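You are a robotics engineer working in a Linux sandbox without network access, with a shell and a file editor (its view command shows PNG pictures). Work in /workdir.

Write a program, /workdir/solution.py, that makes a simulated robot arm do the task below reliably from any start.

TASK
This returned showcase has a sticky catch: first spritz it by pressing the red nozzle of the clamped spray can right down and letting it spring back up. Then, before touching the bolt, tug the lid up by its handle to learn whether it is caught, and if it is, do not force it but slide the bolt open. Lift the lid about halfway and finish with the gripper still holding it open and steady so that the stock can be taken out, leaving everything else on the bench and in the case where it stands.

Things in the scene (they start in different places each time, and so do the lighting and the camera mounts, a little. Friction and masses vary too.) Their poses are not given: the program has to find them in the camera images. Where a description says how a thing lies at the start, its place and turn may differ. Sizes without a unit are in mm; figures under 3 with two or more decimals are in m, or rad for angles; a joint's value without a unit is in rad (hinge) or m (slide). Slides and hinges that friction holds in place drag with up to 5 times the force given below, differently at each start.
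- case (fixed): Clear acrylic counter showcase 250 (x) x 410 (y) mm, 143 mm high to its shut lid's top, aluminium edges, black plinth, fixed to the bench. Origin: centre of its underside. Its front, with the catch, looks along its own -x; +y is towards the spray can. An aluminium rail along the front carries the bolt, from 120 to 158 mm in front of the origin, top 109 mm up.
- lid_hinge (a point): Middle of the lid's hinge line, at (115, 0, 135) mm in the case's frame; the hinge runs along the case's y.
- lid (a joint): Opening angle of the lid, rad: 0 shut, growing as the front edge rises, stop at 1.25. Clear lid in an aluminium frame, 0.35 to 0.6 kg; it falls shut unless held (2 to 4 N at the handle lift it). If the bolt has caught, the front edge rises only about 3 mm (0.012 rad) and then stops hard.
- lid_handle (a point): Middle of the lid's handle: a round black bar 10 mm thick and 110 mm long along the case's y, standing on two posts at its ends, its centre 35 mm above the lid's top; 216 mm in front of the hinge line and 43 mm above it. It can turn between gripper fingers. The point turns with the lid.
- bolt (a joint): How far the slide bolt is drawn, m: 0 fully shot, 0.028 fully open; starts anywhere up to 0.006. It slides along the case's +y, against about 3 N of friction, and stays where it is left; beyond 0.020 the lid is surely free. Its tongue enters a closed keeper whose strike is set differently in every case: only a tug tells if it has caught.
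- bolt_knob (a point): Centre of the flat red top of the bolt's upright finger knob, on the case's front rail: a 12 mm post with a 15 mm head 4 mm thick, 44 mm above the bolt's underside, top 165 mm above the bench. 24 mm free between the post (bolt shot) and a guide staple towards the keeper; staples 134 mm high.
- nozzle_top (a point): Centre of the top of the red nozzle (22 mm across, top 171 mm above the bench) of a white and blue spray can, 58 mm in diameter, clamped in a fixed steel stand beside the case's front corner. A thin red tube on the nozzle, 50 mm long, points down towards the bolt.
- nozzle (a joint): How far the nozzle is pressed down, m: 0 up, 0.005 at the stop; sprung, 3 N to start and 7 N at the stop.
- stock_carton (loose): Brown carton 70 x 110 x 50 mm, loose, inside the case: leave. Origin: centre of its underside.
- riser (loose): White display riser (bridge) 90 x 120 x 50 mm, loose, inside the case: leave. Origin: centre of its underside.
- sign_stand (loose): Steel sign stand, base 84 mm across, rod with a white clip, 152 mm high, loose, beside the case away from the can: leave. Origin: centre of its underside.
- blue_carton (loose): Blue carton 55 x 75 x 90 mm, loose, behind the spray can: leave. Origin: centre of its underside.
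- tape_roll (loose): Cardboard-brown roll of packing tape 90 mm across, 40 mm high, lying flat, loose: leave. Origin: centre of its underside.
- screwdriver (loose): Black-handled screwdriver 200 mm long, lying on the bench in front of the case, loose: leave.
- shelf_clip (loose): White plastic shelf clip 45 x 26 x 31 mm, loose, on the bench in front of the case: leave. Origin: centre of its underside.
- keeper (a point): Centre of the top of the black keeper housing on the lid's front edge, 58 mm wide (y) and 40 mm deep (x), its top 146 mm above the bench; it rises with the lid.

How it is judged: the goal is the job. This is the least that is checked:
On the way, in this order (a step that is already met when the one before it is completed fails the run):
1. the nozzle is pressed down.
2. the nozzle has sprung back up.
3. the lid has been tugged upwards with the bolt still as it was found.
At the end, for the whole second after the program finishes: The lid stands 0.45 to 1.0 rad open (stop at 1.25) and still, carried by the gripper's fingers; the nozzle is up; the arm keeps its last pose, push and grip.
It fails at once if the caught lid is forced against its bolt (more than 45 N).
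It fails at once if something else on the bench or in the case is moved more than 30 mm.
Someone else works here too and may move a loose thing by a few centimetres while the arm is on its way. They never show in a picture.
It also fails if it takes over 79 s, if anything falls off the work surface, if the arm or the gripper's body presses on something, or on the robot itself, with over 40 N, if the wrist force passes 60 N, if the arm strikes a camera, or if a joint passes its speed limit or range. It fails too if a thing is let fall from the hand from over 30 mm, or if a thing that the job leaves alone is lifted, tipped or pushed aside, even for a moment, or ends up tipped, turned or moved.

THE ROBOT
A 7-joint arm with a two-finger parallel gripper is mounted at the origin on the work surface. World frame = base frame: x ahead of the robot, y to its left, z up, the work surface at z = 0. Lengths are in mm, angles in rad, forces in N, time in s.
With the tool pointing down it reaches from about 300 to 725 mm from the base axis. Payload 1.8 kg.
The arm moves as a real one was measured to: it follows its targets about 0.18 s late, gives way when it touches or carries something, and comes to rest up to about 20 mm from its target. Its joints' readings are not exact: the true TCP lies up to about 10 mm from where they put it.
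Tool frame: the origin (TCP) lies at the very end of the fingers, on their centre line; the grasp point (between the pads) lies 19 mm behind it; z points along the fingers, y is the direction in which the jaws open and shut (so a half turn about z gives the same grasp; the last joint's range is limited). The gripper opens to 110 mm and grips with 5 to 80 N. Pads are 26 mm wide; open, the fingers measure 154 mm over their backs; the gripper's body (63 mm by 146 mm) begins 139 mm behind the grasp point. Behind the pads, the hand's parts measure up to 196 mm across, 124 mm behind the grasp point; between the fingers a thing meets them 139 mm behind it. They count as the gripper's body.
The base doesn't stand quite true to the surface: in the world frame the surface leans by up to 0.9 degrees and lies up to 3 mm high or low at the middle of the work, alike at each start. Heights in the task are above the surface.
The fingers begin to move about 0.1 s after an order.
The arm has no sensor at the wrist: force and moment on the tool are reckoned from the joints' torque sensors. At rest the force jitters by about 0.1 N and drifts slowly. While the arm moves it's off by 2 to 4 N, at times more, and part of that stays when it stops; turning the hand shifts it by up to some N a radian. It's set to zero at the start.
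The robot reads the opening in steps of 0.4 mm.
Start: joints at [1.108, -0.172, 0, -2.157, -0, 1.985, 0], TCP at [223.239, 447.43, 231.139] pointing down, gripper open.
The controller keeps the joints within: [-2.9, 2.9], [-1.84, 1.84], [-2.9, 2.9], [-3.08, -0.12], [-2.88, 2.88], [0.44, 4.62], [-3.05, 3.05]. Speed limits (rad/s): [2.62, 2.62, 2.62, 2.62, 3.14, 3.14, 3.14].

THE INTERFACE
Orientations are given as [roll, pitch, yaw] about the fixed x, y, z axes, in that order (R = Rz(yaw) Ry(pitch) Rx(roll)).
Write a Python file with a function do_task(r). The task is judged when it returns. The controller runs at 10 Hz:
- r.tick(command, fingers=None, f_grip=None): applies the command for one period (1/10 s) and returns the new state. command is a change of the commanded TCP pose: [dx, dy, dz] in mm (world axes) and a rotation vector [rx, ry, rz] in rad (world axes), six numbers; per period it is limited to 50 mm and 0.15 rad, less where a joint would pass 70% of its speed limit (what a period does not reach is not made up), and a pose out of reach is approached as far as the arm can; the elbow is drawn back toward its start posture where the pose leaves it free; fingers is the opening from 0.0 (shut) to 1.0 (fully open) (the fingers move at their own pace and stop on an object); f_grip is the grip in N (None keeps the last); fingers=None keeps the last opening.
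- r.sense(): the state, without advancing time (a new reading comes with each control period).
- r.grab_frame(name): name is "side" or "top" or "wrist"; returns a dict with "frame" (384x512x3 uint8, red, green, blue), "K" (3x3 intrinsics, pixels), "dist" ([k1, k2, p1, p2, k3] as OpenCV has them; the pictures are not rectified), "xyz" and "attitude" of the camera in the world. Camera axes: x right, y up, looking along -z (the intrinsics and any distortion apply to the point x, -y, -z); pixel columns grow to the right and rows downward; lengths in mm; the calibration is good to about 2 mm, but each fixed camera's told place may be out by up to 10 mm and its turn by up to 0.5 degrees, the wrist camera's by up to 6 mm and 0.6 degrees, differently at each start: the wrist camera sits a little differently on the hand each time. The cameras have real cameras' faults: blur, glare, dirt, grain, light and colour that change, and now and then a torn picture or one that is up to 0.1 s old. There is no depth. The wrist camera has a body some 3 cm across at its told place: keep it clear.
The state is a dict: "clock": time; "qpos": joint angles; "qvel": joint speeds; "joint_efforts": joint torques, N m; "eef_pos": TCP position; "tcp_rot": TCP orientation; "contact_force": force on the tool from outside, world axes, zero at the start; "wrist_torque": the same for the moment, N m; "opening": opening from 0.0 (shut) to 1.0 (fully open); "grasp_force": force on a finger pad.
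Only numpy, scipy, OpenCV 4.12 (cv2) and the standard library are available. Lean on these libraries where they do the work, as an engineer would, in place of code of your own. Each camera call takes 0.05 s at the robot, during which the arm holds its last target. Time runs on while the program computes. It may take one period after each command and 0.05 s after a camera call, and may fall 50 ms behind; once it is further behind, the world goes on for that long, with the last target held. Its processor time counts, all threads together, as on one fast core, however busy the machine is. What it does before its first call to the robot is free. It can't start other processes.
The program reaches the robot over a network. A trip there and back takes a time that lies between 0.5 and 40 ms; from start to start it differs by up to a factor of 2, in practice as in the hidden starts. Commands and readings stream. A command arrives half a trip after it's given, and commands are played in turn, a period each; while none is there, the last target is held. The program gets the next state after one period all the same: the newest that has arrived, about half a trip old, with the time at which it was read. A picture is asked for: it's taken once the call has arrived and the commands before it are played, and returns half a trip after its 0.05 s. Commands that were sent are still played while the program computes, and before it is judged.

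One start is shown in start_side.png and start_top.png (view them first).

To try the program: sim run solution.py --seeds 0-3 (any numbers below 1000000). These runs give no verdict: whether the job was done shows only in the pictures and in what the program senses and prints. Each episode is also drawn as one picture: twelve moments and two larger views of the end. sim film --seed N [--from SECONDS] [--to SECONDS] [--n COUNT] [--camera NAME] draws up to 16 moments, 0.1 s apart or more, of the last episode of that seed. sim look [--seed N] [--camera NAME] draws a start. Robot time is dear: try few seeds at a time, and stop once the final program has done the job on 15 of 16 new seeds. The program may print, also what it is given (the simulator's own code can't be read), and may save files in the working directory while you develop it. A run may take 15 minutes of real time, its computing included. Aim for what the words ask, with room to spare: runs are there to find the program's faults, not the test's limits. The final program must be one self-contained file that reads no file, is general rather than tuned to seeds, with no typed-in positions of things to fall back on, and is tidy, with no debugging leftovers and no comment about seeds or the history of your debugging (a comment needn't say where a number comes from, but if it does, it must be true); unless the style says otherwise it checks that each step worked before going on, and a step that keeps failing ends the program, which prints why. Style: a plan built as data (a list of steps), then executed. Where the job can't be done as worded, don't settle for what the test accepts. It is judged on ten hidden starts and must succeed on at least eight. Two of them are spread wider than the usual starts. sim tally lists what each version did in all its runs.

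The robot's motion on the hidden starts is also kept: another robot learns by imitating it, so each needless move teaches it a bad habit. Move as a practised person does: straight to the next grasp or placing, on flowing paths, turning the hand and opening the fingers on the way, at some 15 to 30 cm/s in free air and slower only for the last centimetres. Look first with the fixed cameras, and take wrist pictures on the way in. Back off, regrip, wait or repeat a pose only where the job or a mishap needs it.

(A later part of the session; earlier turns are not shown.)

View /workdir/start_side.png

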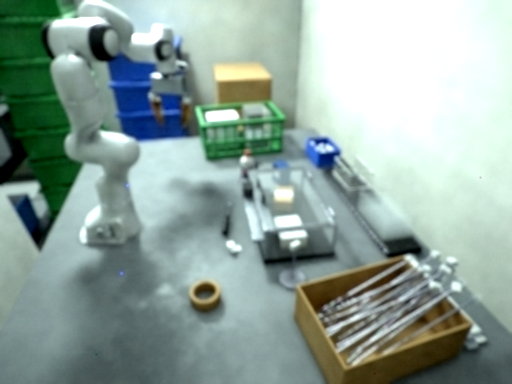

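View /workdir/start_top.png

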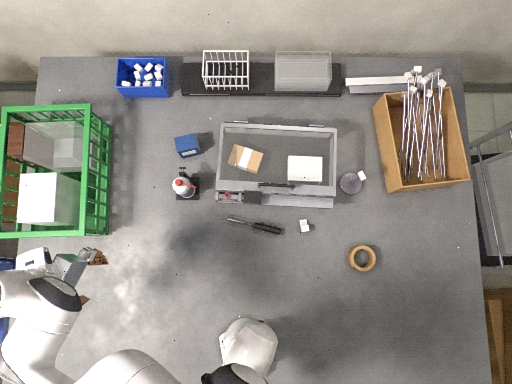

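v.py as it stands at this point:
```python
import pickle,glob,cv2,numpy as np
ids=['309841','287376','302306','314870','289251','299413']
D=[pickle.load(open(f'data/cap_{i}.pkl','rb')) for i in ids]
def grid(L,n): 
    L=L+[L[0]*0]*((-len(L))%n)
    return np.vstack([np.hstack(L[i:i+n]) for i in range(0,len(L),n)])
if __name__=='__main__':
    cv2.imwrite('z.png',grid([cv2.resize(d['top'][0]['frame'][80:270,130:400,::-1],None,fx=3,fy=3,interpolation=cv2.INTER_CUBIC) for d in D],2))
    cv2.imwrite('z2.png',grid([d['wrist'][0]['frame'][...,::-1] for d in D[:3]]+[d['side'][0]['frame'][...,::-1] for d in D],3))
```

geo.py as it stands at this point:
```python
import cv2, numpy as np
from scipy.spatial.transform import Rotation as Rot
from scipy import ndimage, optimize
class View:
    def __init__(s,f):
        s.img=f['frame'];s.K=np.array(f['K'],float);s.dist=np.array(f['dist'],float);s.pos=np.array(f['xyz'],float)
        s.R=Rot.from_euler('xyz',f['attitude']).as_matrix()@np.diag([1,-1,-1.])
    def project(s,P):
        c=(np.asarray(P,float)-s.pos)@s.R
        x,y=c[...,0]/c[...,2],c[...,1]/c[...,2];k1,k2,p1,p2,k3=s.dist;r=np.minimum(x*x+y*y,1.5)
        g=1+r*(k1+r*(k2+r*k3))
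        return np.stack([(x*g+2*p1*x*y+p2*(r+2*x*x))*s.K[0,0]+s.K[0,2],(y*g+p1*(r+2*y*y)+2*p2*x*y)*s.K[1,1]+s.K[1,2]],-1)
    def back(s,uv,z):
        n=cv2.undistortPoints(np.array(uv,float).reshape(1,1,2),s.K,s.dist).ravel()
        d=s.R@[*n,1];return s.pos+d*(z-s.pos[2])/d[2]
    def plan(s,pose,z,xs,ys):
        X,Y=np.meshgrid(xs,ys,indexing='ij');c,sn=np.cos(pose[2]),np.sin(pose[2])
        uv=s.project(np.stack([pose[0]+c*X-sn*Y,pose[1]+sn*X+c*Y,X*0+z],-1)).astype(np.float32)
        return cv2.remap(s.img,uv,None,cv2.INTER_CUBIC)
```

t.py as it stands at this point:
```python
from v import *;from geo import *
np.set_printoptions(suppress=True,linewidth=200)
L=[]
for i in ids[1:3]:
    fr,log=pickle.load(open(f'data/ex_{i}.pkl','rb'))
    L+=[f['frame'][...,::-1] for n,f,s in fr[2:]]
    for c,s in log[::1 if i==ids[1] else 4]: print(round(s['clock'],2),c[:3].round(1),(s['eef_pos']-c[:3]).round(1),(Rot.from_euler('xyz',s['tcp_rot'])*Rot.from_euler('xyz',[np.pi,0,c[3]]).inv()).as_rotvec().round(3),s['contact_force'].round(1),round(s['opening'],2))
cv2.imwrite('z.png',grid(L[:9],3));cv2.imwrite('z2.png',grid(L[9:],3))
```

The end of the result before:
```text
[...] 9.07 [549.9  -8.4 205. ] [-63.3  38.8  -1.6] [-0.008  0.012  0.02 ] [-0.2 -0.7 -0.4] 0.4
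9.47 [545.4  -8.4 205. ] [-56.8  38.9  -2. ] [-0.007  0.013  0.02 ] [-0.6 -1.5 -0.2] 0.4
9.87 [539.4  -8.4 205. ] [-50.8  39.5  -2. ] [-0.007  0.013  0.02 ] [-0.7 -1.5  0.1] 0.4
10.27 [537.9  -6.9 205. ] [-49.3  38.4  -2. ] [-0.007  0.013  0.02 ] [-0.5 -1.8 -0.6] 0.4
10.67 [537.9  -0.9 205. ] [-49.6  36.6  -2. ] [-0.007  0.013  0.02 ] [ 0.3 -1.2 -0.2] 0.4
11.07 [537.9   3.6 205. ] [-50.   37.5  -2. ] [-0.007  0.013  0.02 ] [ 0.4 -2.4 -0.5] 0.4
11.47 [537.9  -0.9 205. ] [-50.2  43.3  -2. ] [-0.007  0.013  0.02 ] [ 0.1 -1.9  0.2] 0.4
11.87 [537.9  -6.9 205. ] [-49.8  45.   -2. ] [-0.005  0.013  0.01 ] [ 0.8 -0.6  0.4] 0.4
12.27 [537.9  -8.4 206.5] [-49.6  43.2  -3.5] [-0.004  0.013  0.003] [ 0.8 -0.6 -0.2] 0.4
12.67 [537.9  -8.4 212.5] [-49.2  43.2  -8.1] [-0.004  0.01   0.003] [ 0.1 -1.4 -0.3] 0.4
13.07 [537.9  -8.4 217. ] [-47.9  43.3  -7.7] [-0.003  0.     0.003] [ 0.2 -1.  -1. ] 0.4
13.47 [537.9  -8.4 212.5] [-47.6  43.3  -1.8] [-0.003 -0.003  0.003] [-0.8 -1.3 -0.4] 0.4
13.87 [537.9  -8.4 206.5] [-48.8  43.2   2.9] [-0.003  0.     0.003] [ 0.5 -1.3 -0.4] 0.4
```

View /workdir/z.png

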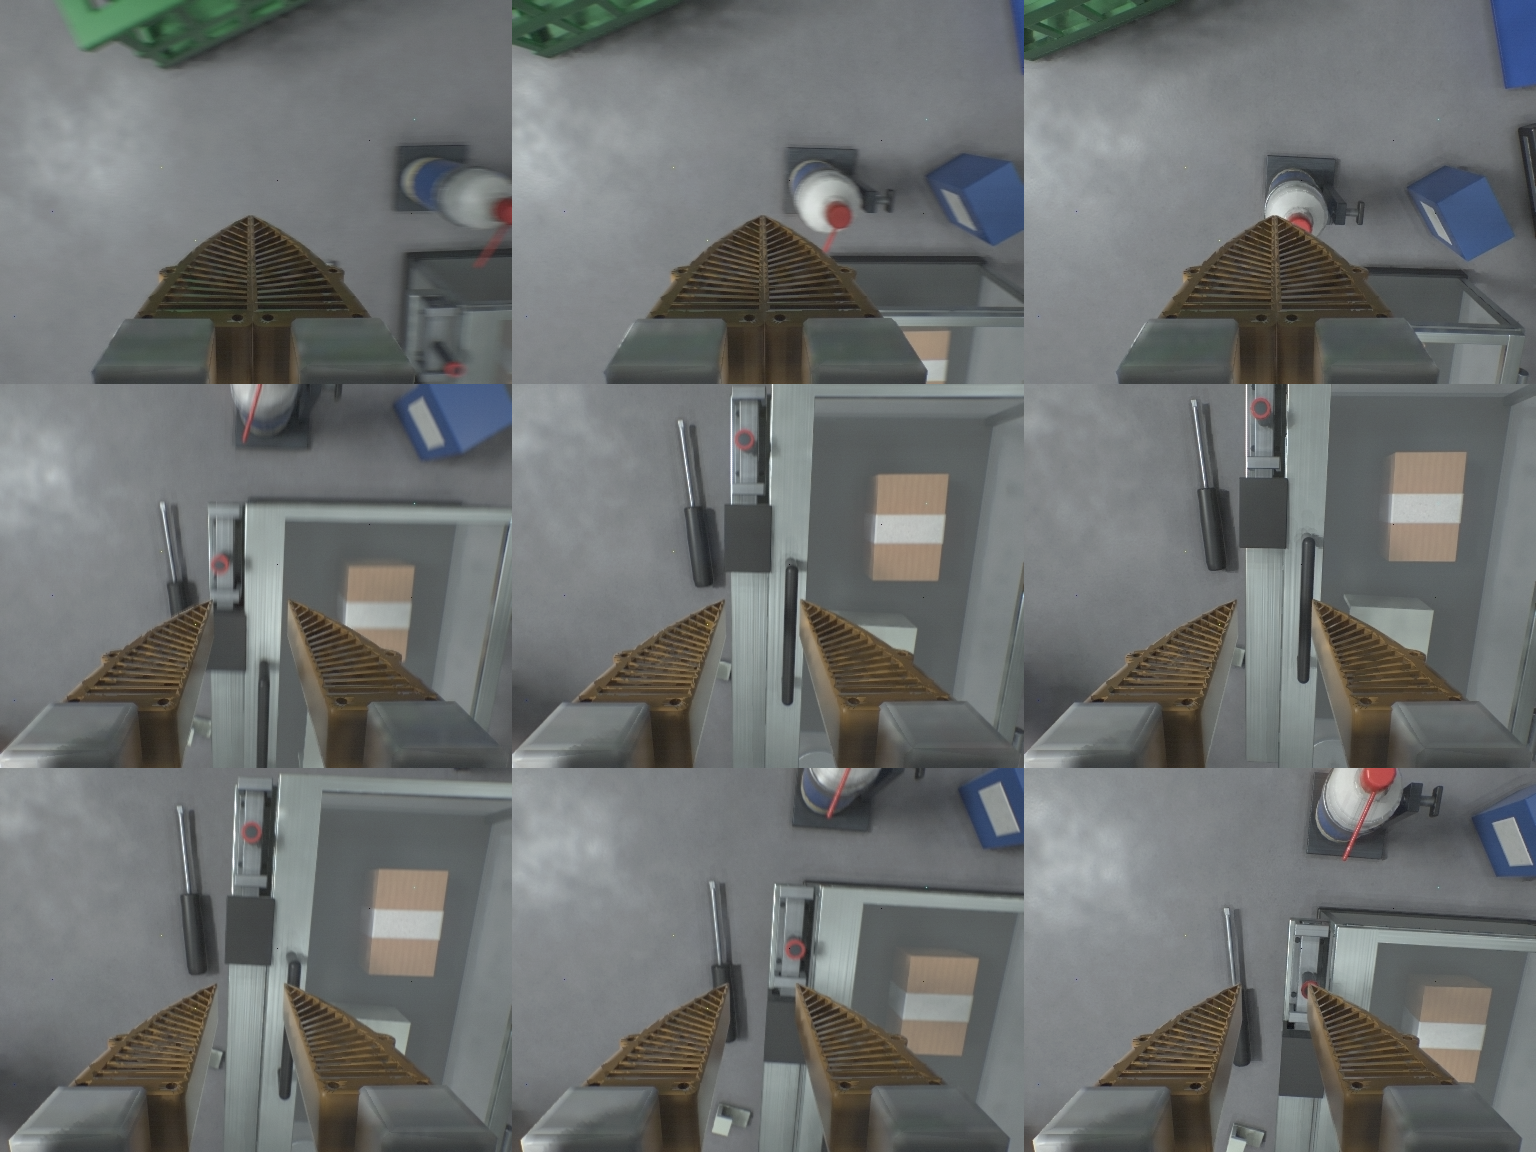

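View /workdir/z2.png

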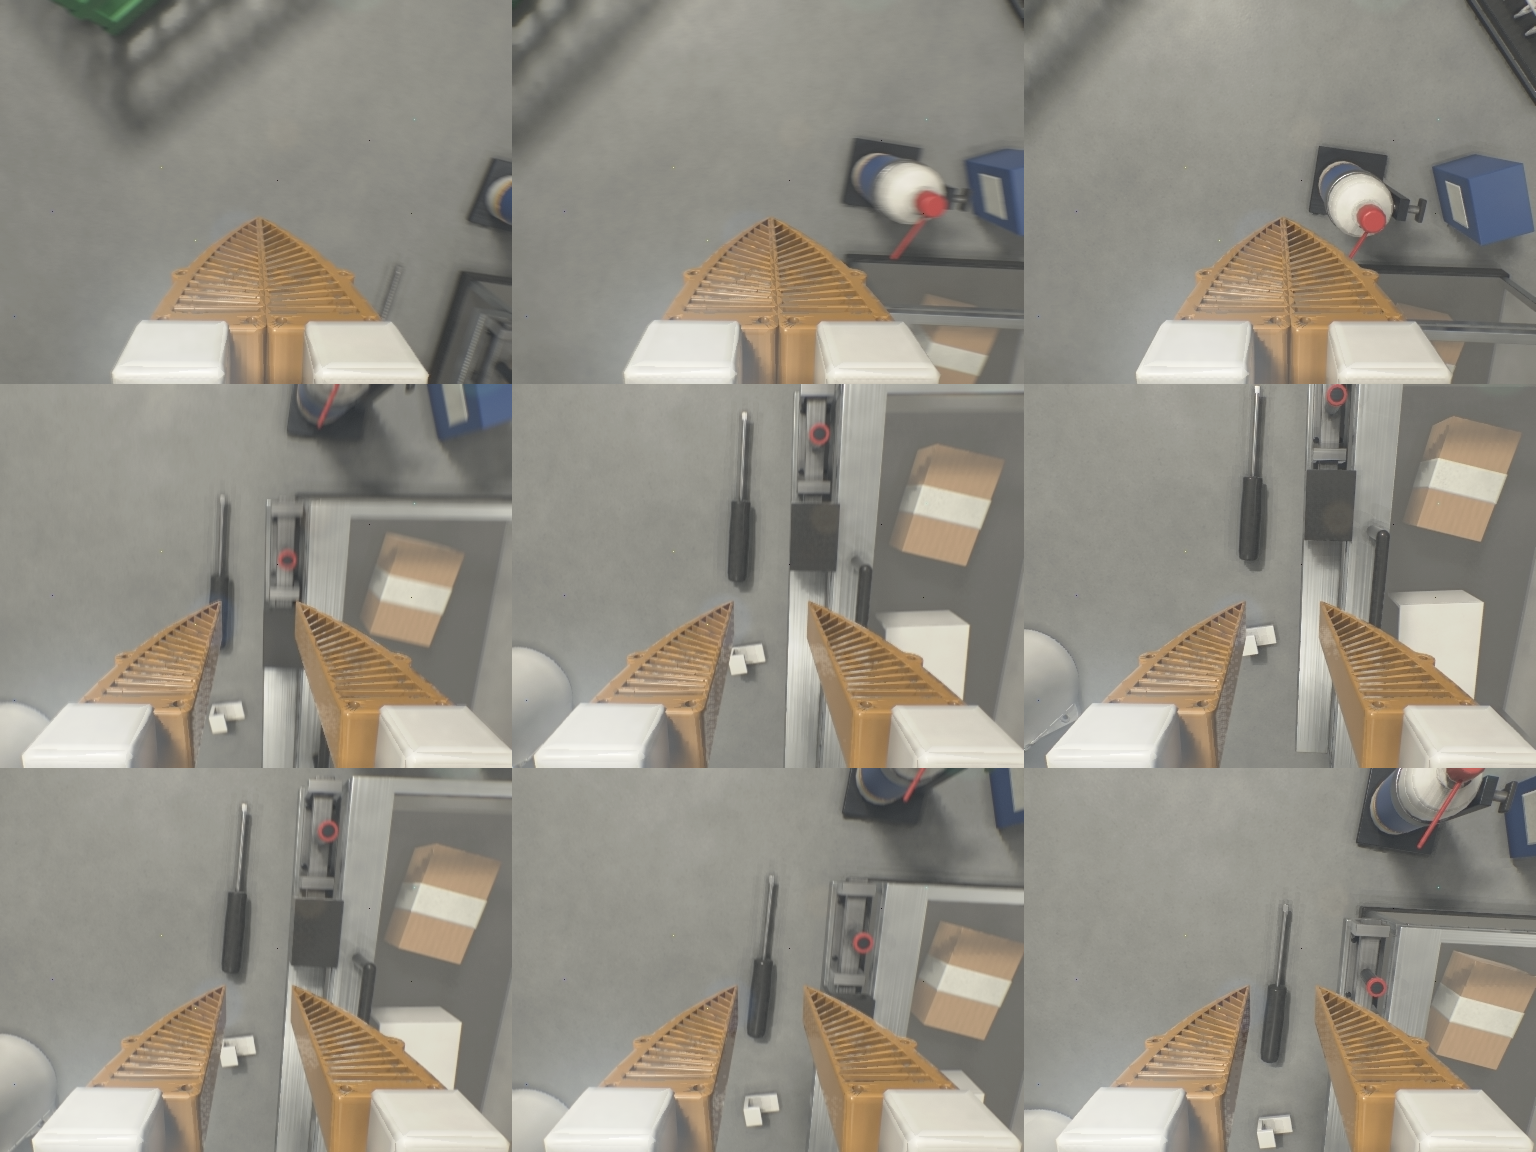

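```bash
cd /workdir; cat > t.py <<'E'
from v import *;from geo import *
L=[]
for d in D:
    V=View(d['wrist'][0]);s=d['s'];R=Rot.from_euler('xyz',s['tcp_rot']).as_matrix()
    im=cv2.resize(V.img[190:320,90:430,::-1],None,fx=2.5,fy=2.5,interpolation=cv2.INTER_CUBIC)
    for sg in(1,-1):
        P=np.array([(13,55+13,-40),(13,56,0),(13,55,0),(-13,55,0),(-13,55,-60)])*[1,sg,1]
        uv=(V.project(P@R.T+s['eef_pos'])-[90,190]+.5)*2.5-.5
        cv2.polylines(im,[uv.round().astype(np.int32)],False,(0,255,0))
    L.append(im)
cv2.imwrite('z.png',grid(L,2))
E
python3 t.py; mkdir -p looks; for s in $(seq 10 39); do p=$(sim look --seed $s --camera top | awk '{print $2}'); cp $p looks/top_$s.png; done; python3 -c "
from v import *
L=[cv2.imread(f'looks/top_{s}.png') for s in range(10,40)];print(L[0].shape)
cv2.imwrite('z2.png',grid([cv2.resize(l,(512,384))[60:280,100:420] for l in L],5))"
```

View /workdir/z.png

View /workdir/z2.png

```text
(384, 512, 3)
```

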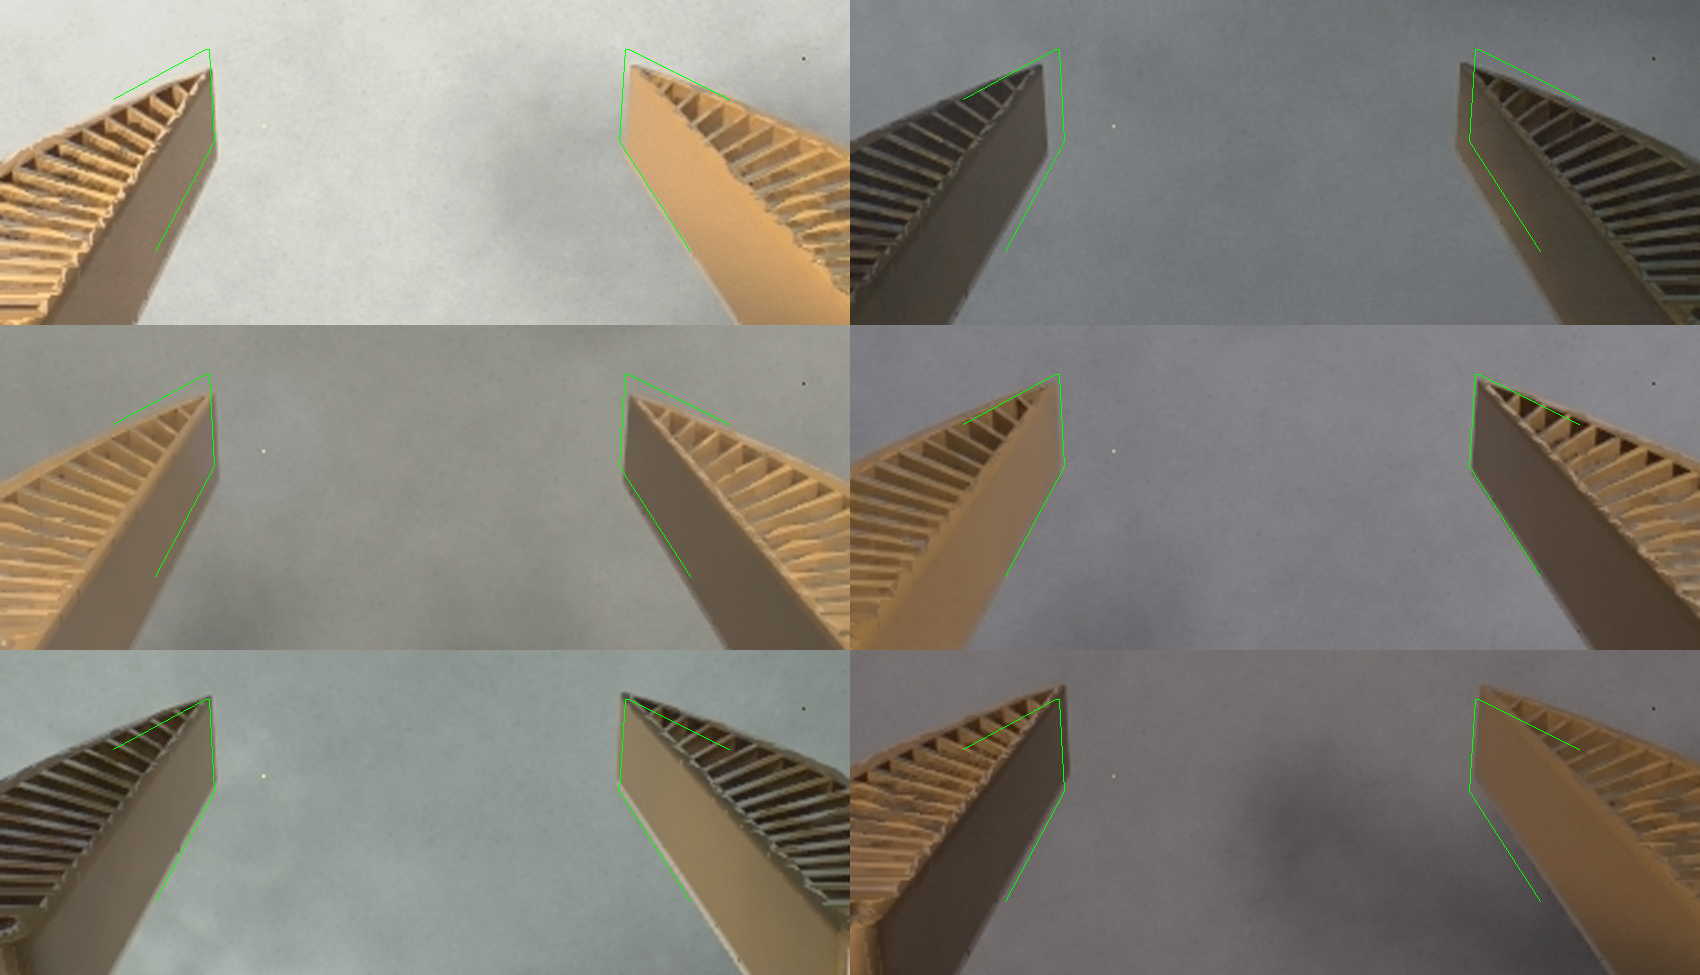

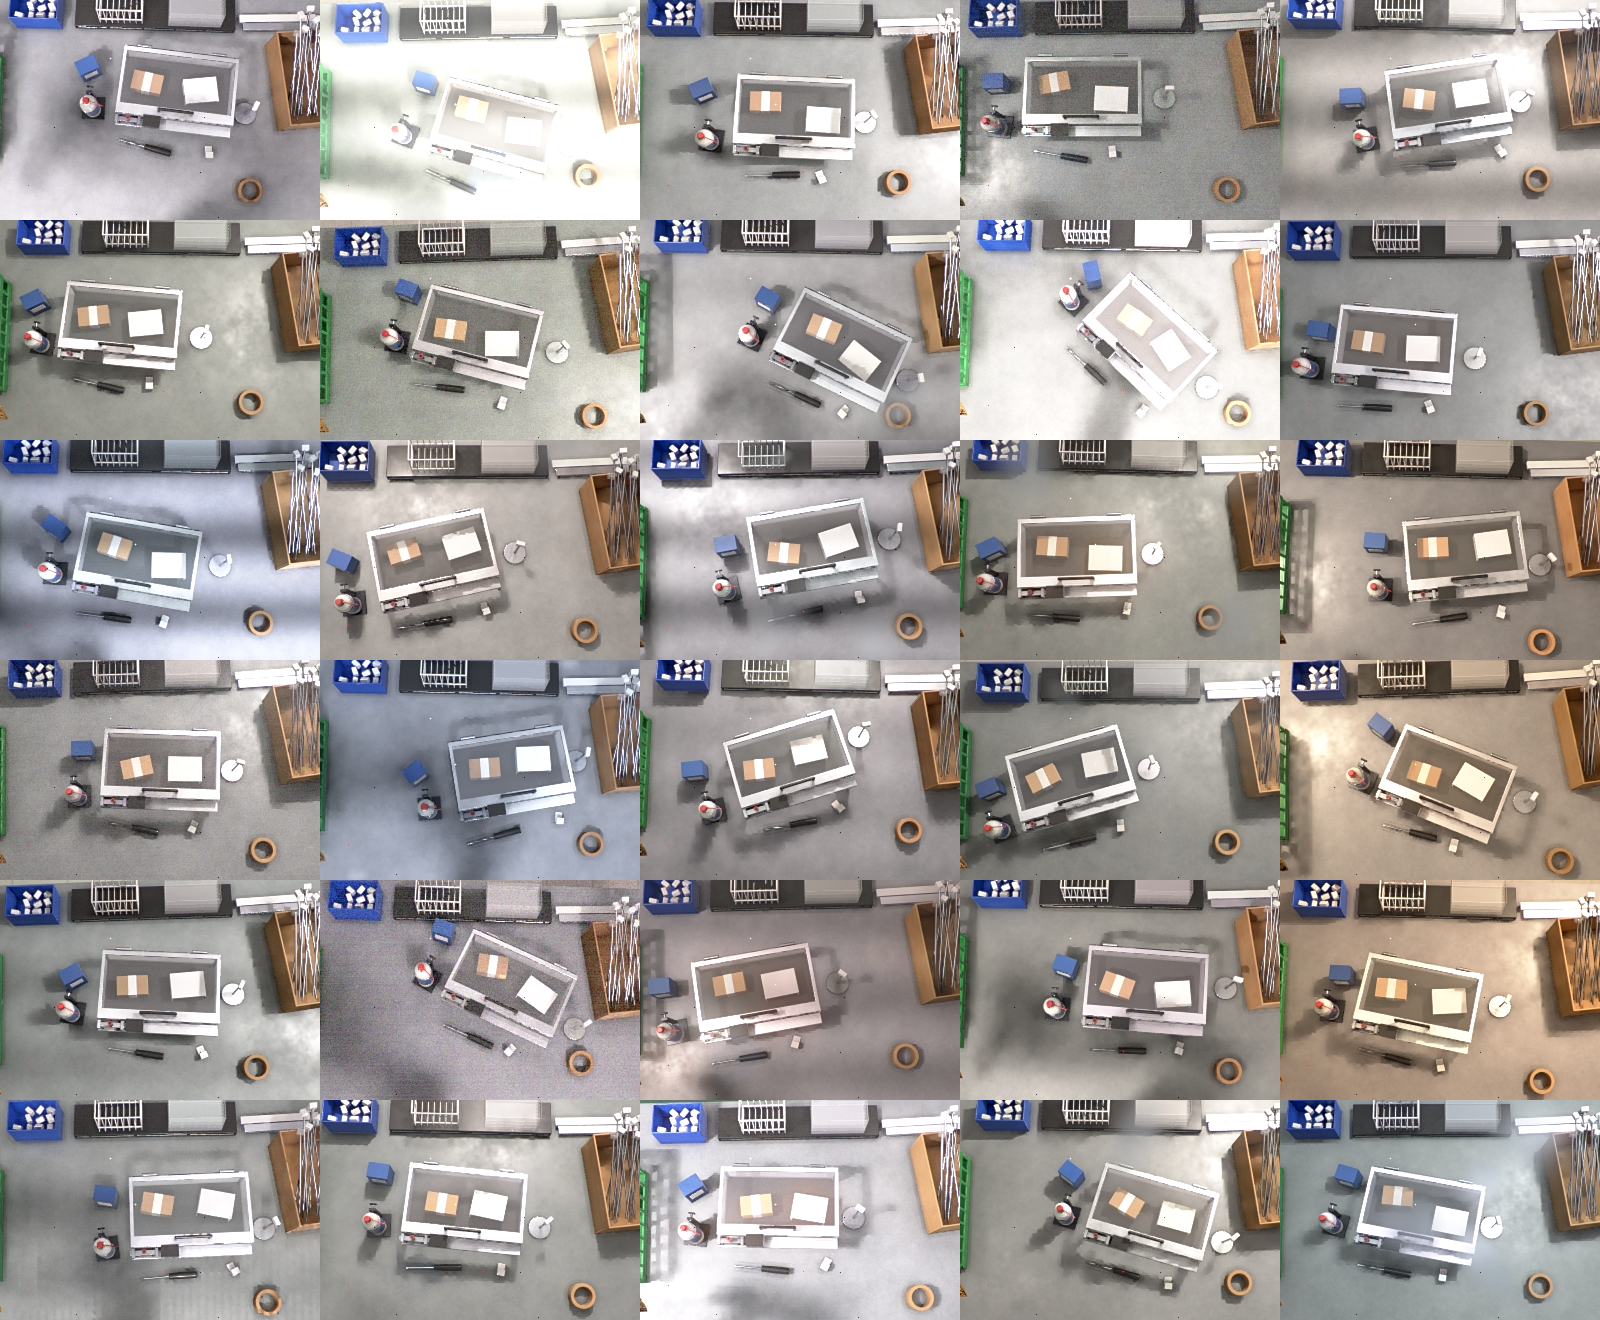

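```bash
cd /workdir; cat > solution.py <<'E'
"""Spritz the showcase's catch, tug the lid, draw the bolt if it has caught, hold the lid open.

The job is the list PLAN at the end of this file.  The hand points down throughout, with its
jaws across the handle and its camera on the spray can's side.  Units: mm, rad, N, s.
"""
from collections import namedtuple

import cv2
import numpy as np
from scipy.interpolate import BSpline
from scipy.ndimage import map_coordinates
from scipy.spatial.transform import Rotation

# The showcase in its own frame.  Patches are (x0, x1, y0, y1, brightness) as seen from above.
HINGE = np.array([115.0, 0.0, 135.0])
HANDLE = HINGE + [-216.0, 0.0, 43.0]
KNOB_SHOT = np.array([-139.0, 153.0, 165.0])
LID_TOP, KEEPER_TOP = 143.0, 146.0
FRAME_PATCH = (-160, 117, -200, 200, 0.6)
PANE_PATCH = (-86, 103, -186, 186, -0.2)
BOLT_PATCH = (-153, -123, 107, 190, 0.0)
KEEPER_PATCH = (-159, -119, 49, 107, -0.7)
HANDLE_PATCH = (-106, -96, -58, 58, -0.5)
KNOB_RADIUS, HANDLE_RADIUS = 7.5, 5.0
BOLT_STROKE, BOLT_FREE = 28.0, 20.0
NOZZLE_TOP, NOZZLE_RADIUS, NOZZLE_STROKE = 171.0, 11.0, 5.0

# The robot.
DT, LAG = 0.1, 0.19
JAW_SPAN, PAD_HALF = 110.0, 13.0
UP = np.array([0.0, 0.0, 1.0])

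# How the job is done.
CRUISE, ACCEL = 270.0, 700.0
PRESS_FORCE, TUG_FORCE, BOLT_FORCE, BUMP_FORCE = 13.0, 12.0, 28.0, 14.0
HANDLE_GRIP, KNOB_GRIP = 30.0, 60.0
HANDLE_DEPTH, KNOB_DEPTH = 17.0, 15.0   # fingertips below the bar's centre / the knob's top
APPROACH_GAP = 46.0
LID_GOAL = 0.66
MAX_TRIES = 3


class StepFailed(Exception):
    """A step's check did not hold."""


def turn(yaw):
    return Rotation.from_euler("z", yaw).as_matrix()


def norm(v):
    return float(np.linalg.norm(v))


def capped(v, limit):
    return v * min(1.0, limit / max(norm(v), 1e-9))


# ---------------------------------------------------------------- seeing

class View:
    """A picture with its camera model; `mount` corrects the camera's place, in its own axes."""

    def __init__(self, frame, mount=(0.0, 0.0, 0.0)):
        self.image = frame["frame"].astype(np.float32)
        self.K, self.dist = np.array(frame["K"], float), frame["dist"]
        self.axes = Rotation.from_euler("xyz", frame["attitude"]).as_matrix() * [1, -1, -1]
        self.place = np.array(frame["xyz"], float) + self.axes @ mount
        self.clear = np.ones(self.image.shape[:2], np.uint8)

    def project(self, points):
        """World points to pixels (cv2.projectPoints is too slow for whole grids)."""
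        p = (points - self.place) @ self.axes
        x, y = p[..., 0] / p[..., 2], p[..., 1] / p[..., 2]
        k1, k2, p1, p2, k3 = self.dist
        r2 = np.minimum(x * x + y * y, 1.5)
        radial = 1 + r2 * (k1 + r2 * (k2 + r2 * k3))
        u = x * radial + 2 * p1 * x * y + p2 * (r2 + 2 * x * x)
        v = y * radial + 2 * p2 * x * y + p1 * (r2 + 2 * y * y)
        return (np.stack([u, v], -1) * np.diag(self.K)[:2] + self.K[:2, 2]).astype(np.float32)

    def hide(self, corners):
        """Mark what lies behind a convex body as not seen."""
        cv2.fillConvexPoly(self.clear, cv2.convexHull(self.project(corners).astype(np.int32)), 0)

    def from_above(self, origin, yaw, xs, ys):
        """The level plane through `origin` (rows: xs, columns: ys), and where it is in sight."""
        grid = np.stack(np.meshgrid(xs, ys, indexing="ij"), -1)
        pixels = self.project(origin + grid @ turn(yaw)[:, :2].T)
        return (cv2.remap(self.image, pixels, None, cv2.INTER_LINEAR, borderMode=cv2.BORDER_REPLICATE),
                cv2.remap(self.clear, pixels, None, cv2.INTER_NEAREST))


def bandpass(image):
    return cv2.GaussianBlur(image, (0, 0), 0.8) - cv2.GaussianBlur(image, (0, 0), 3.0)


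def contrast(image):
    """Local light and dark, from -1 to 1, whatever the exposure."""
    return np.tanh(bandpass(np.log(image.mean(2) + 10)) / 0.08)


def template(patches, xs, ys):
    picture = np.zeros((len(xs), len(ys)), np.float32)
    cell = xs[1] - xs[0]
    for x0, x1, y0, y1, brightness in patches:
        cover = np.outer(np.clip(np.minimum(xs - x0, x1 - xs) / cell + 0.5, 0, 1),
                         np.clip(np.minimum(ys - y0, y1 - ys) / cell + 0.5, 0, 1))
        picture += cover * (brightness - picture)
    picture = bandpass(picture)
    return picture / np.abs(picture).sum()


def find_case(view):
    """Search the arm's whole reach for the case; returns (origin, yaw) or None."""
    cell, half = 4.0, 66
    xs, ys = np.arange(100, 1100, cell), np.arange(-750, 750, cell)
    scene = contrast(view.from_above(LID_TOP * UP, 0.0, xs, ys)[0])
    span = np.arange(-half, half + 1) * cell
    model = template([FRAME_PATCH, PANE_PATCH, BOLT_PATCH, KEEPER_PATCH], span, span)

    def match(yaw):
        spin = cv2.getRotationMatrix2D((half, half), np.degrees(yaw), 1)
        scores = cv2.matchTemplate(scene, cv2.warpAffine(model, spin, model.shape), cv2.TM_CCORR)
        _, score, _, (col, row) = cv2.minMaxLoc(scores)
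        return score, xs[row + half], ys[col + half], yaw

    rough_yaw = max(map(match, np.arange(-1.5, 1.5, 0.05)))[3]
    score, x, y, yaw = max(map(match, rough_yaw + np.linspace(-0.035, 0.035, 11)))
    return (np.array([x, y, 0.0]), yaw) if score > 0.25 else None


def refine_case(view, origin, yaw):
    """The case's origin from the keeper and the handle in a wrist picture, or None."""
    cell, reach = 1.25, 32
    xs, ys = np.arange(-215, -40, cell), np.arange(-115, 165, cell)
    scores = 0.0
    for patch, height in (KEEPER_PATCH, KEEPER_TOP), (HANDLE_PATCH, HANDLE[2]):
        image, clear = view.from_above(origin + height * UP, yaw, xs, ys)
        model = template([patch], xs[reach:-reach], ys[reach:-reach])
        scores = scores + cv2.matchTemplate(contrast(image) * clear, model, cv2.TM_CCORR)
    _, score, _, (col, row) = cv2.minMaxLoc(scores)
    return origin + turn(yaw) @ [row - reach, col - reach, 0] * cell if score > 0.55 else None


def find_red_disc(view, near, radius, reach, cell=0.75):
    """The centre of a red disc in full sight, level with `near` and within `reach`, or None."""
    half = round(1.6 * radius / cell)
    count = round(reach / cell) + half
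    span = np.arange(-count, count + 1) * cell
    image, clear = view.from_above(near, 0.0, span, span)
    red, green, blue = cv2.split(image)
    excess = red - green - np.abs(green - blue)   # about zero for grey, orange and brown
    redness = np.clip(excess / (red + 20), 0, 0.35)
    distance = np.hypot(*np.mgrid[-half:half + 1, -half:half + 1]) * cell
    disc, rim = distance <= radius, (distance > radius) & (distance <= 1.6 * radius)
    kernel = (disc / disc.sum() - rim / rim.sum()).astype(np.float32)
    _, score, _, (col, row) = cv2.minMaxLoc(cv2.matchTemplate(redness, kernel, cv2.TM_CCORR))
    in_sight = clear[row:row + len(disc), col:col + len(disc)][disc].mean()
    if score < 0.04 or in_sight < 0.9:
        return None
    return near + [span[row + half], span[col + half], 0.0]


def find_mount(view, tcp, tool_axes):
    """The wrist camera's offset that lays the open fingers' outline on the picture, or None."""
    outline = np.array([(PAD_HALF, 17, -40), (PAD_HALF, 0, 1), (-PAD_HALF, 0, 0), (-PAD_HALF, 0, -50)])
    edges = np.linspace(outline[:-1], outline[1:], 14, axis=1)[:, 1:-1] + [0, JAW_SPAN / 2, 0]
    edges = tcp + np.concatenate([edges, edges * [1, -1, 1]]) @ tool_axes.T
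    image = cv2.GaussianBlur(np.log(view.image + 10), (0, 0), 1.0)
    d_row, d_col = np.gradient(image, axis=(0, 1))
    strengths = []
    for pixels in view.project(edges):
        along = (pixels[-1] - pixels[0]) / norm(pixels[-1] - pixels[0])
        strengths.append(np.tanh(np.linalg.norm(d_col * along[1] - d_row * along[0], axis=2) / 0.25))
    mount = np.zeros(3)
    for cell, count in (1.5, 6), (0.4, 4):
        trials = mount + np.mgrid[(slice(-count, count + 1),) * 3].reshape(3, -1).T * cell
        shifts = (trials @ view.axes.T)[:, None]
        scores = np.mean([map_coordinates(strength, view.project(edge - shifts).T[::-1], order=1)
                          for edge, strength in zip(edges, strengths)], axis=(0, 1))
        mount = trials[np.argmax(scores - 0.001 * trials[:, 2] ** 2)]   # depth shows only weakly
    return mount if scores.max() > 0.25 else None


# ---------------------------------------------------------------- moving

class Arm:
    """Follows a reference point; an integrated `bias` takes up the joints' friction and sag."""

    def __init__(self, robot):
        self.robot = robot
        self.state = robot.sense()
        self.ref, self.sent, self.bias = self.tcp, self.tcp, np.zeros(3)
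        self.yaw = self.yaw_goal = self.state["tcp_rot"][2]
        self.trail = [(self.state["clock"], *self.ref)]
        self.fingers = self.grip = None

    @property
    def tcp(self):
        return np.array(self.state["eef_pos"], float)

    @property
    def axes(self):
        return Rotation.from_euler("xyz", self.state["tcp_rot"]).as_matrix()

    @property
    def force(self):
        return np.array(self.state["contact_force"], float)

    @property
    def gap(self):
        return self.state["opening"] * JAW_SPAN

    def set_jaws(self, gap, grip=None):
        self.fingers, self.grip = gap / JAW_SPAN, grip

    def step(self, ref, gain=0.3):
        """One period towards `ref`; `gain` (one value, or one per axis) feeds the bias."""
        pace = norm(ref - self.ref) / DT
        self.ref = np.array(ref, float)
        shift = capped(self.ref + self.bias - self.sent, 45.0)
        twist = np.clip(0.35 * (self.yaw_goal - self.yaw), -0.1, 0.1)
        self.state = self.robot.tick([*shift, 0.0, 0.0, twist], self.fingers, self.grip)
        self.sent, self.yaw = self.sent + shift, self.yaw + twist
        self.trail = self.trail[-5:] + [(self.state["clock"], *self.ref)]
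        times, *coordinates = np.transpose(self.trail)
        due = np.array([np.interp(times[-1] - LAG, times, c) for c in coordinates])
        error = capped(due - self.tcp, 8.0) / (1 + (pace / 200) ** 2)
        self.bias = capped(self.bias + np.multiply(gain, error), 35.0)

    def wait(self, done, periods, gain=0.0):
        """Hold the reference until `done()`; False if that takes more than `periods`."""
        for _ in range(periods):
            if done():
                return True
            self.step(self.ref, gain)
        return done()

    def close_on(self, width, grip, name):
        self.set_jaws(0.0, grip)
        for period in range(12):
            before = self.gap
            self.step(self.ref, gain=0.0)
            if period >= 2 and abs(self.gap - before) < 1.0:
                break
        if abs(self.gap - width) > 5.0:
            raise StepFailed(f"the fingers shut to {self.gap:.0f} mm, not on the {name}")

    def let_go(self):
        self.set_jaws(APPROACH_GAP)
        if not self.wait(lambda: self.gap > 20.0, 10):
            raise StepFailed("the fingers do not open")


def arch(start, end, height):
    """Points, a period apart, on a rounded path that rises to `height` and comes down slowly."""
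    first, last = np.array([*start[:2], max(height, start[2])]), np.array([*end[:2], height])
    lead = capped((last - first) / 3, 45.0)
    control = [start, first, first + lead, last - lead, last, (last + end) / 2, end]
    knots = np.r_[0, 0, np.linspace(0, 1, len(control) - 1), 1, 1]
    curve = BSpline(knots, np.array(control), 2)(np.linspace(0, 1, 200))
    length = np.r_[0, np.cumsum(np.linalg.norm(np.diff(curve, axis=0), axis=1))]
    covered = speed = 0.0
    while covered < length[-1]:
        speed = min(CRUISE, speed + ACCEL * DT, 30.0 + 2.0 * (length[-1] - covered))
        covered = min(covered + speed * DT, length[-1])
        yield np.array([np.interp(covered, length, c) for c in curve.T]), length[-1] - covered


# ---------------------------------------------------------------- the job

class Job:
    """The arm and what is known of the scene, in the frame of the arm's own readings."""

    def __init__(self, robot):
        self.robot, self.arm = robot, Arm(robot)
        self.origin = self.yaw = self.nozzle = None
        self.mount = self.tcp_in_camera = self.tool_in_camera = None
        self.bolt = 0.0
        self.caught = False
        self.grasp = None

    def at(self, point):
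        return self.origin + turn(self.yaw) @ point

    def wrist_view(self):
        view = View(self.robot.grab_frame("wrist"), self.mount)
        profile = [(-1, 2), (3, 2), (27, -60), (30, -150), (-1, -150)]
        for side in 1, -1:
            finger = np.array([(x, side * (self.arm.gap / 2 + y), z)
                               for x in (PAD_HALF, -PAD_HALF) for y, z in profile])
            view.hide(view.place + (self.tcp_in_camera + finger @ self.tool_in_camera.T) @ view.axes.T)
        return view

    def reach(self, target, rise, clearance, locate, name, final_gap=None):
        """Bring the fingertips to `rise` above a thing, steering by wrist pictures on the way in.

        `locate(view, guess)` gives the thing's place or None.  Returns where the thing is.
        """
        arm = self.arm
        planned, correction, sightings = target, np.zeros(3), []
        marks = [95.0, 55.0, 35.0]   # distances from the path's end at which to take pictures
        rest = arm.force

        def confirmed():
            return len(sightings) > 1 and norm(sightings[-1] - sightings[-2]) < 3.0

        def look():
            seen = locate(self.wrist_view(), target)
            if seen is not None:
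                sightings.append(seen)
            return sightings[-1] if sightings else target

        def advance(point):
            nonlocal correction
            correction = correction + capped(0.6 * (target - planned - correction), 8.0)
            if final_gap is not None and confirmed() and not marks:
                arm.set_jaws(final_gap, HANDLE_GRIP)
            arm.step(point + correction)
            if min(norm(arm.force), norm(arm.force - rest)) > BUMP_FORCE:
                raise StepFailed(f"bumped into something on the way to the {name}")

        for point, left in arch(arm.ref, planned + rise * UP, planned[2] + clearance):
            advance(point)
            if marks and left < marks[0]:
                marks.pop(0)
                target = look()
            elif not marks:
                for _ in range(6):
                    if confirmed():
                        break
                    target = look()
                    if left > 25.0:
                        break
                    advance(point)
                else:
                    raise StepFailed(f"the wrist camera does not find the {name}")
        for _ in range(15):
            if norm(arm.tcp - target - rise * UP) < 3.5:
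                return target
            advance(planned + rise * UP)
        raise StepFailed(f"the hand does not settle at the {name}")


Grasp = namedtuple("Grasp", "ref bias tcp force")


def survey(job):
    """Find the case and the nozzle from above, and the wrist camera's mount from the fingers."""
    view = View(job.robot.grab_frame("top"))
    found = find_case(view)
    if found is None:
        raise StepFailed("the top camera does not find the case")
    job.origin, job.yaw = found
    front, side = FRAME_PATCH[0], FRAME_PATCH[3]
    beside_corner = job.at([front + 50, side + 100, NOZZLE_TOP])
    job.nozzle = find_red_disc(view, beside_corner, NOZZLE_RADIUS, reach=80, cell=1.5)
    if job.nozzle is None:
        raise StepFailed("the top camera does not find the nozzle")
    view = View(job.robot.grab_frame("wrist"))
    job.mount = find_mount(view, job.arm.tcp, job.arm.axes)
    if job.mount is None:
        raise StepFailed("the wrist camera does not find the fingers")
    job.tcp_in_camera = (job.arm.tcp - view.place) @ view.axes - job.mount
    job.tool_in_camera = view.axes.T @ job.arm.axes
    job.arm.yaw_goal = job.yaw + np.pi / 2


def reach_nozzle(job):
    """Come in with the fingers open, which leaves the nozzle in sight, and shut them above it."""
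    def locate(view, guess):
        seen = find_red_disc(view, guess - 5 * UP, NOZZLE_RADIUS, reach=40)   # its flank is red too
        return None if seen is None else seen + 5 * UP

    job.arm.set_jaws(JAW_SPAN)
    job.nozzle = job.reach(job.nozzle, 14.0, 65.0, locate, "nozzle", final_gap=0.0)


def press_nozzle(job):
    """Press until the force is well past the spring's; the stop also gives the bench's height."""
    arm = job.arm
    rest, stop = arm.force, job.nozzle[2] - NOZZLE_STROKE
    firm = 0
    for _ in range(50):
        pressed = arm.force[2] - rest[2] > PRESS_FORCE
        firm = firm + 1 if pressed else 0
        if firm == 3 or arm.tcp[2] < stop - 14.0:
            break
        arm.step(arm.ref - (0.0 if pressed else 2.5) * UP, gain=(0.25, 0.25, 0.0))
    if firm < 3 or norm(arm.tcp[:2] - job.nozzle[:2]) > 7.0:
        raise StepFailed("the fingers did not meet the nozzle's stop")
    job.origin[2] = arm.tcp[2] - stop


def release_nozzle(job):
    arm = job.arm
    pressing, free = arm.force[2], job.origin[2] + NOZZLE_TOP
    for _ in range(20):
        arm.step(arm.ref + 7.0 * UP, gain=(0.25, 0.25, 0.0))
        if arm.tcp[2] > free and arm.force[2] < pressing - 0.6 * PRESS_FORCE:
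            return
    raise StepFailed("the fingers did not come off the nozzle")


def grasp_handle(job):
    arm, offset = job.arm, turn(job.yaw) @ HANDLE

    def locate(view, guess):
        origin = refine_case(view, guess - offset, job.yaw)
        if origin is None:
            return None
        shot = origin + turn(job.yaw) @ KNOB_SHOT
        along = turn(job.yaw)[:, 1]
        knob = find_red_disc(view, shot + along * BOLT_STROKE / 2, KNOB_RADIUS, reach=22)
        if knob is not None:
            job.bolt = (knob - shot) @ along
        return origin + offset

    if job.grasp:
        arm.let_go()
    arm.set_jaws(APPROACH_GAP)
    job.origin = job.reach(job.at(HANDLE), -HANDLE_DEPTH, 32.0, locate, "handle") - offset
    rest = arm.force
    arm.close_on(2 * HANDLE_RADIUS, HANDLE_GRIP, "handle")
    job.grasp = Grasp(arm.ref, arm.bias, arm.tcp, rest)


def check_handle_held(arm):
    if arm.gap < HANDLE_RADIUS:
        raise StepFailed("the handle slipped from the fingers")


def tug_lid(job):
    """Pull gently upwards until the lid either follows or holds back."""
    arm = job.arm
    for _ in range(35):
        arm.step(arm.ref + 2.5 * UP, gain=0.0)
        check_handle_held(arm)
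        job.caught = job.grasp.force[2] - arm.force[2] > TUG_FORCE
        if job.caught or arm.tcp[2] - job.grasp.tcp[2] > 10.0:
            return
    raise StepFailed("the lid neither rises nor holds back")


def set_lid_down(job):
    arm = job.arm
    for _ in range(30):
        arm.step(arm.ref - 5.0 * UP, gain=0.0)
        if arm.tcp[2] < job.grasp.tcp[2] + 2.5 or arm.force[2] > job.grasp.force[2] - 3.0:
            arm.let_go()
            return
    raise StepFailed("the lid does not go back down")


def grasp_knob(job):
    def locate(view, guess):
        return find_red_disc(view, guess, KNOB_RADIUS, reach=30)

    job.arm.let_go()
    job.reach(job.at(KNOB_SHOT + [0, job.bolt, 0]), -KNOB_DEPTH, 38.0, locate, "knob")
    job.arm.close_on(2 * KNOB_RADIUS, KNOB_GRIP, "knob")


def slide_bolt(job):
    """Draw the knob to the end of its stroke, then ease off and let go."""
    arm, along = job.arm, turn(job.yaw)[:, 1]
    start, rest, found = arm.tcp, arm.force, job.bolt
    for _ in range(45):
        arm.step(arm.ref + 3.5 * along, gain=(0.0, 0.0, 0.1))
        job.bolt = found + (arm.tcp - start) @ along
        if job.bolt > BOLT_STROKE - 3.0 or (rest - arm.force) @ along > BOLT_FORCE:
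            break
    for _ in range(10):
        if (rest - arm.force) @ along < 8.0:
            break
        arm.step(arm.ref - 4.0 * along, gain=0.0)
    arm.let_go()
    if job.bolt < BOLT_FREE:
        raise StepFailed(f"the bolt stuck at {job.bolt:.0f} mm")


def swing(job, angle):
    """How far the handle is carried when the lid opens to `angle`."""
    lever = HANDLE - HINGE
    return turn(job.yaw) @ (Rotation.from_euler("y", angle).apply(lever) - lever)


def lift_lid(job):
    """Carry the handle along its arc, gently until the lid has cleared the catch."""
    arm, grasp = job.arm, job.grasp
    radius = norm(HANDLE - HINGE)
    angle, speed = (arm.ref[2] - grasp.ref[2]) / radius, 0.0
    while angle < LID_GOAL:
        clear = arm.tcp[2] - grasp.tcp[2] > 8.0
        speed = min(160.0 if clear else 35.0, speed + 40.0, 20.0 + 3.5 * (LID_GOAL - angle) * radius)
        angle = min(LID_GOAL, angle + speed * DT / radius)
        arm.step(grasp.ref + swing(job, angle), gain=0.0)
        check_handle_held(arm)
        if grasp.force[2] - arm.force[2] > (2 if clear else 1) * TUG_FORCE:
            job.caught = not clear
            raise StepFailed("the lid holds back")


def hold_lid(job):
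    arm = job.arm
    for _ in range(20):
        before = arm.tcp
        arm.step(arm.ref, gain=0.0)
        if norm(arm.tcp - before) < 0.15:
            break
    else:
        raise StepFailed("the lid does not come to rest")
    check_handle_held(arm)
    angle = 2 * np.arcsin(norm(arm.tcp - job.grasp.tcp) / (2 * norm(HANDLE - HINGE)))
    if abs(angle - LID_GOAL) > 0.15:
        raise StepFailed(f"the lid stands at {angle:.2f} rad")
    print(f"Holding the lid {angle:.2f} rad open; it was {'caught' if job.caught else 'not caught'}.")


# A failed step goes back to `retry_from`; without one it ends the program.
Step = namedtuple("Step", "action only_if_caught retry_from")

PLAN = [
    Step(survey, False, survey),
    Step(reach_nozzle, False, reach_nozzle),
    Step(press_nozzle, False, reach_nozzle),
    Step(release_nozzle, False, None),
    Step(grasp_handle, False, grasp_handle),
    Step(tug_lid, False, grasp_handle),
    Step(set_lid_down, True, None),
    Step(grasp_knob, True, grasp_knob),
    Step(slide_bolt, True, grasp_knob),
    Step(grasp_handle, True, grasp_handle),
    Step(lift_lid, False, None),
    Step(hold_lid, False, hold_lid),
]


def do_task(r):
    cv2.setNumThreads(1)
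    job = Job(r)
    failures = [0] * len(PLAN)
    index = 0
    while index < len(PLAN):
        step = PLAN[index]
        try:
            if job.caught or not step.only_if_caught:
                step.action(job)
            index += 1
        except StepFailed as reason:
            failures[index] += 1
            print(f"{step.action.__name__} failed: {reason}.")
            if step.retry_from is None or failures[index] == MAX_TRIES:
                print("Giving up.")
                return
            index = max(i for i in range(index + 1) if PLAN[i].action is step.retry_from)
E
cat > t.py <<'E'
from v import *;import solution as S,time
cv2.setNumThreads(1)
last=[];o=cv2.minMaxLoc
def mm(a):
    r=o(a);last.append(r[1]);return r
cv2.minMaxLoc=mm
F=[d['top'][0] for d in D]+[dict(D[5]['top'][0],frame=cv2.imread(f'looks/top_{s}.png')[...,::-1]) for s in range(10,40)]
for f in F:
    V=S.View(f);last.clear();t=time.process_time();c=S.find_case(V);sc=max(last);med=np.median(last)
    if c is None: print('none',sc,med);continue
    n=S.find_red_disc(V,c[0]+S.turn(c[1])@[-110,300,171],11,80,1.5)
    print(c[0],round(c[1],2),round(sc,2),round(med,2),((n-c[0])@S.turn(c[1])).round(),round(last[-1],2),round(np.hypot(*n[:2])),round(time.process_time()-t,2))
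for d in D:
    s=d['s'];t=time.process_time();print(S.find_mount(S.View(d['wrist'][0]),s['eef_pos'],S.Rotation.from_euler('xyz',s['tcp_rot']).as_matrix()),time.process_time()-t)
for i in ids[1:3]:
    fr,log=pickle.load(open(f'data/ex_{i}.pkl','rb'));c=S.find_case(S.View(fr[0][1]));R=S.turn(c[1])
    for n,f,s in fr[5:]:
        t=time.process_time();V=S.View(f);oo=S.refine_case(V,*c);sc=last[-1];k=S.find_red_disc(V,c[0]+R@S.KNOB_SHOT,7.5,35)
        print(n,None if oo is None else ((oo-c[0])@R).round(1),round(sc,2),None if k is None or oo is None else ((k-oo)@R).round(1),round(last[-1],2),round(time.process_time()-t,3))
E
python3 t.py
```

```text
[600. -90.   0.] -0.28 0.53 0.12 [-91. 316. 171.] 0.25 645 0.08
[604. -42.   0.] -0.33 0.47 0.12 [-103.  302.  171.] 0.24 665 0.07
[ 540. -218.    0.] -0.71 0.54 0.13 [-99. 312. 171.] 0.24 675 0.07
[ 560. -138.    0.] -0.31 0.52 0.12 [-114.  302.  171.] 0.26 575 0.07
[620. -86.   0.] 0.15 0.53 0.09 [-95. 301. 171.] 0.25 520 0.07
[ 584. -114.    0.] 0.05 0.47 0.1 [-113.  299.  171.] 0.24 490 0.07
[ 652. -134.    0.] -0.14 0.52 0.1 [-100.  294.  171.] 0.23 619 0.07
none 0.1578621119260788 0.07655023038387299
[564. -54.   0.] -0.06 0.56 0.09 [-104.  299.  171.] 0.26 541 0.07
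[636.  54.   0.] 0.0 0.49 0.1 [-106.  312.  171.] 0.21 645 0.07
[616. -98.   0.] 0.14 0.45 0.1 [-98. 307. 171.] 0.27 515 0.07
[608.  58.   0.] -0.11 0.48 0.11 [-97. 292. 171.] 0.25 653 0.07
[568. -66.   0.] -0.27 0.48 0.11 [-97. 288. 171.] 0.25 600 0.07
[ 520. -210.    0.] -0.47 0.53 0.12 [-107.  301.  171.] 0.26 571 0.07
[ 548. -170.    0.] -0.77 0.26 0.09 [-87. 302. 171.] 0.25 704 0.07
[524.  78.   0.] -0.11 0.57 0.1 [-103.  307.  171.] 0.22 601 0.07
[548.   2.   0.] -0.19 0.54 0.1 [-99. 293. 171.] 0.26 591 0.07
[556.  86.   0.] 0.21 0.51 0.11 [-95. 320. 171.] 0.23 549 0.07
[ 596. -106.    0.] 0.16 0.48 0.1 [-102.  319.  171.] 0.27 483 0.07
[568.  74.   0.] 0.02 0.5 0.1 [-96. 307. 171.] 0.24 600 0.07
[ 568. -154.    0.] 0.08 0.54 0.1 [-100.  307.  171.] 0.26 466 0.07
[592. -74.   0.] -0.05 0.46 0.1 [-114.  292.  171.] 0.23 541 0.07
[ 576. -178.    0.] 0.14 0.46 0.09 [-90. 305. 171.] 0.27 457 0.07
[612. -34.   0.] 0.29 0.53 0.11 [-88. 312. 171.] 0.27 499 0.07
[560.  94.   0.] 0.27 0.47 0.11 [-108.  298.  171.] 0.26 516 0.07
[544. -98.   0.] -0.4 0.64 0.12 [-115.  292.  171.] 0.25 592 0.07
[580. -70.   0.] -0.06 0.54 0.1 [-90. 316. 171.] 0.22 569 0.07
[ 592. -178.    0.] -0.46 0.44 0.12 [-90. 290. 171.] 0.19 651 0.07
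[580.  78.   0.] 0.16 0.59 0.1 [-94. 316. 171.] 0.18 574 0.07
[ 588. -158.    0.] -0.09 0.54 0.1 [-100.  307.  171.] 0.25 540 0.07
[544.  -2.   0.] -0.21 0.47 0.11 [-95. 309. 171.] 0.25 608 0.07
[ 568. -170.    0.] 0.03 0.53 0.1 [-112.  297.  171.] 0.25 465 0.07
[596. -22.   0.] -0.12 0.58 0.1 [-100.  307.  171.] 0.25 610 0.07
[600.  -2.   0.] -0.04 0.45 0.09 [-106.  303.  171.] 0.24 590 0.07
[ 564. -182.    0.] -0.3 0.52 0.11 [-88. 296. 171.] 0.26 581 0.07
[568. -10.   0.] -0.2 0.46 0.11 [-93. 308. 171.] 0.24 621 0.07
[-1.5 -4.1  3.4] 0.04052251500000015
[ 4.1 -2.6  2.6] 0.04016062600000003
[-1.1 -4.5  0.4] 0.04140031600000027
[ 0.  -0.8  3.8] 0.042184295999999843
[-0.4  2.3 -0.8] 0.04221299700000003
[-1.5  4.5  0.4] 0.04208701599999998
han [18.7 38.7  0. ] 0.87 [-136.5  100.9  165. ] 0.17 0.008
han [ 20.  -18.8   0. ] 1.04 [-135.6  156.7  165. ] 0.15 0.009
han [ 21.3 -18.7   0. ] 1.01 [-136.9  156.7  165. ] 0.16 0.008
knob [ 21.3 -18.7   0. ] 0.82 [-136.9  156.7  165. ] 0.17 0.007
knob None 0.48 None 0.17 0.007
knob None 0.47 None 0.11 0.007
han None 0.25 None 0.19 0.008
han [  6.2 -17.5   0. ] 0.74 [-137.   159.8  165. ] 0.19 0.007
han [  6.2 -17.5   0. ] 0.73 [-135.9  159.7  165. ] 0.15 0.007
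knob [  6.2 -18.8   0. ] 0.69 [-137.   161.1  165. ] 0.18 0.007
knob None 0.23 None 0.19 0.007
knob None 0.2 None 0.18 0.007
```

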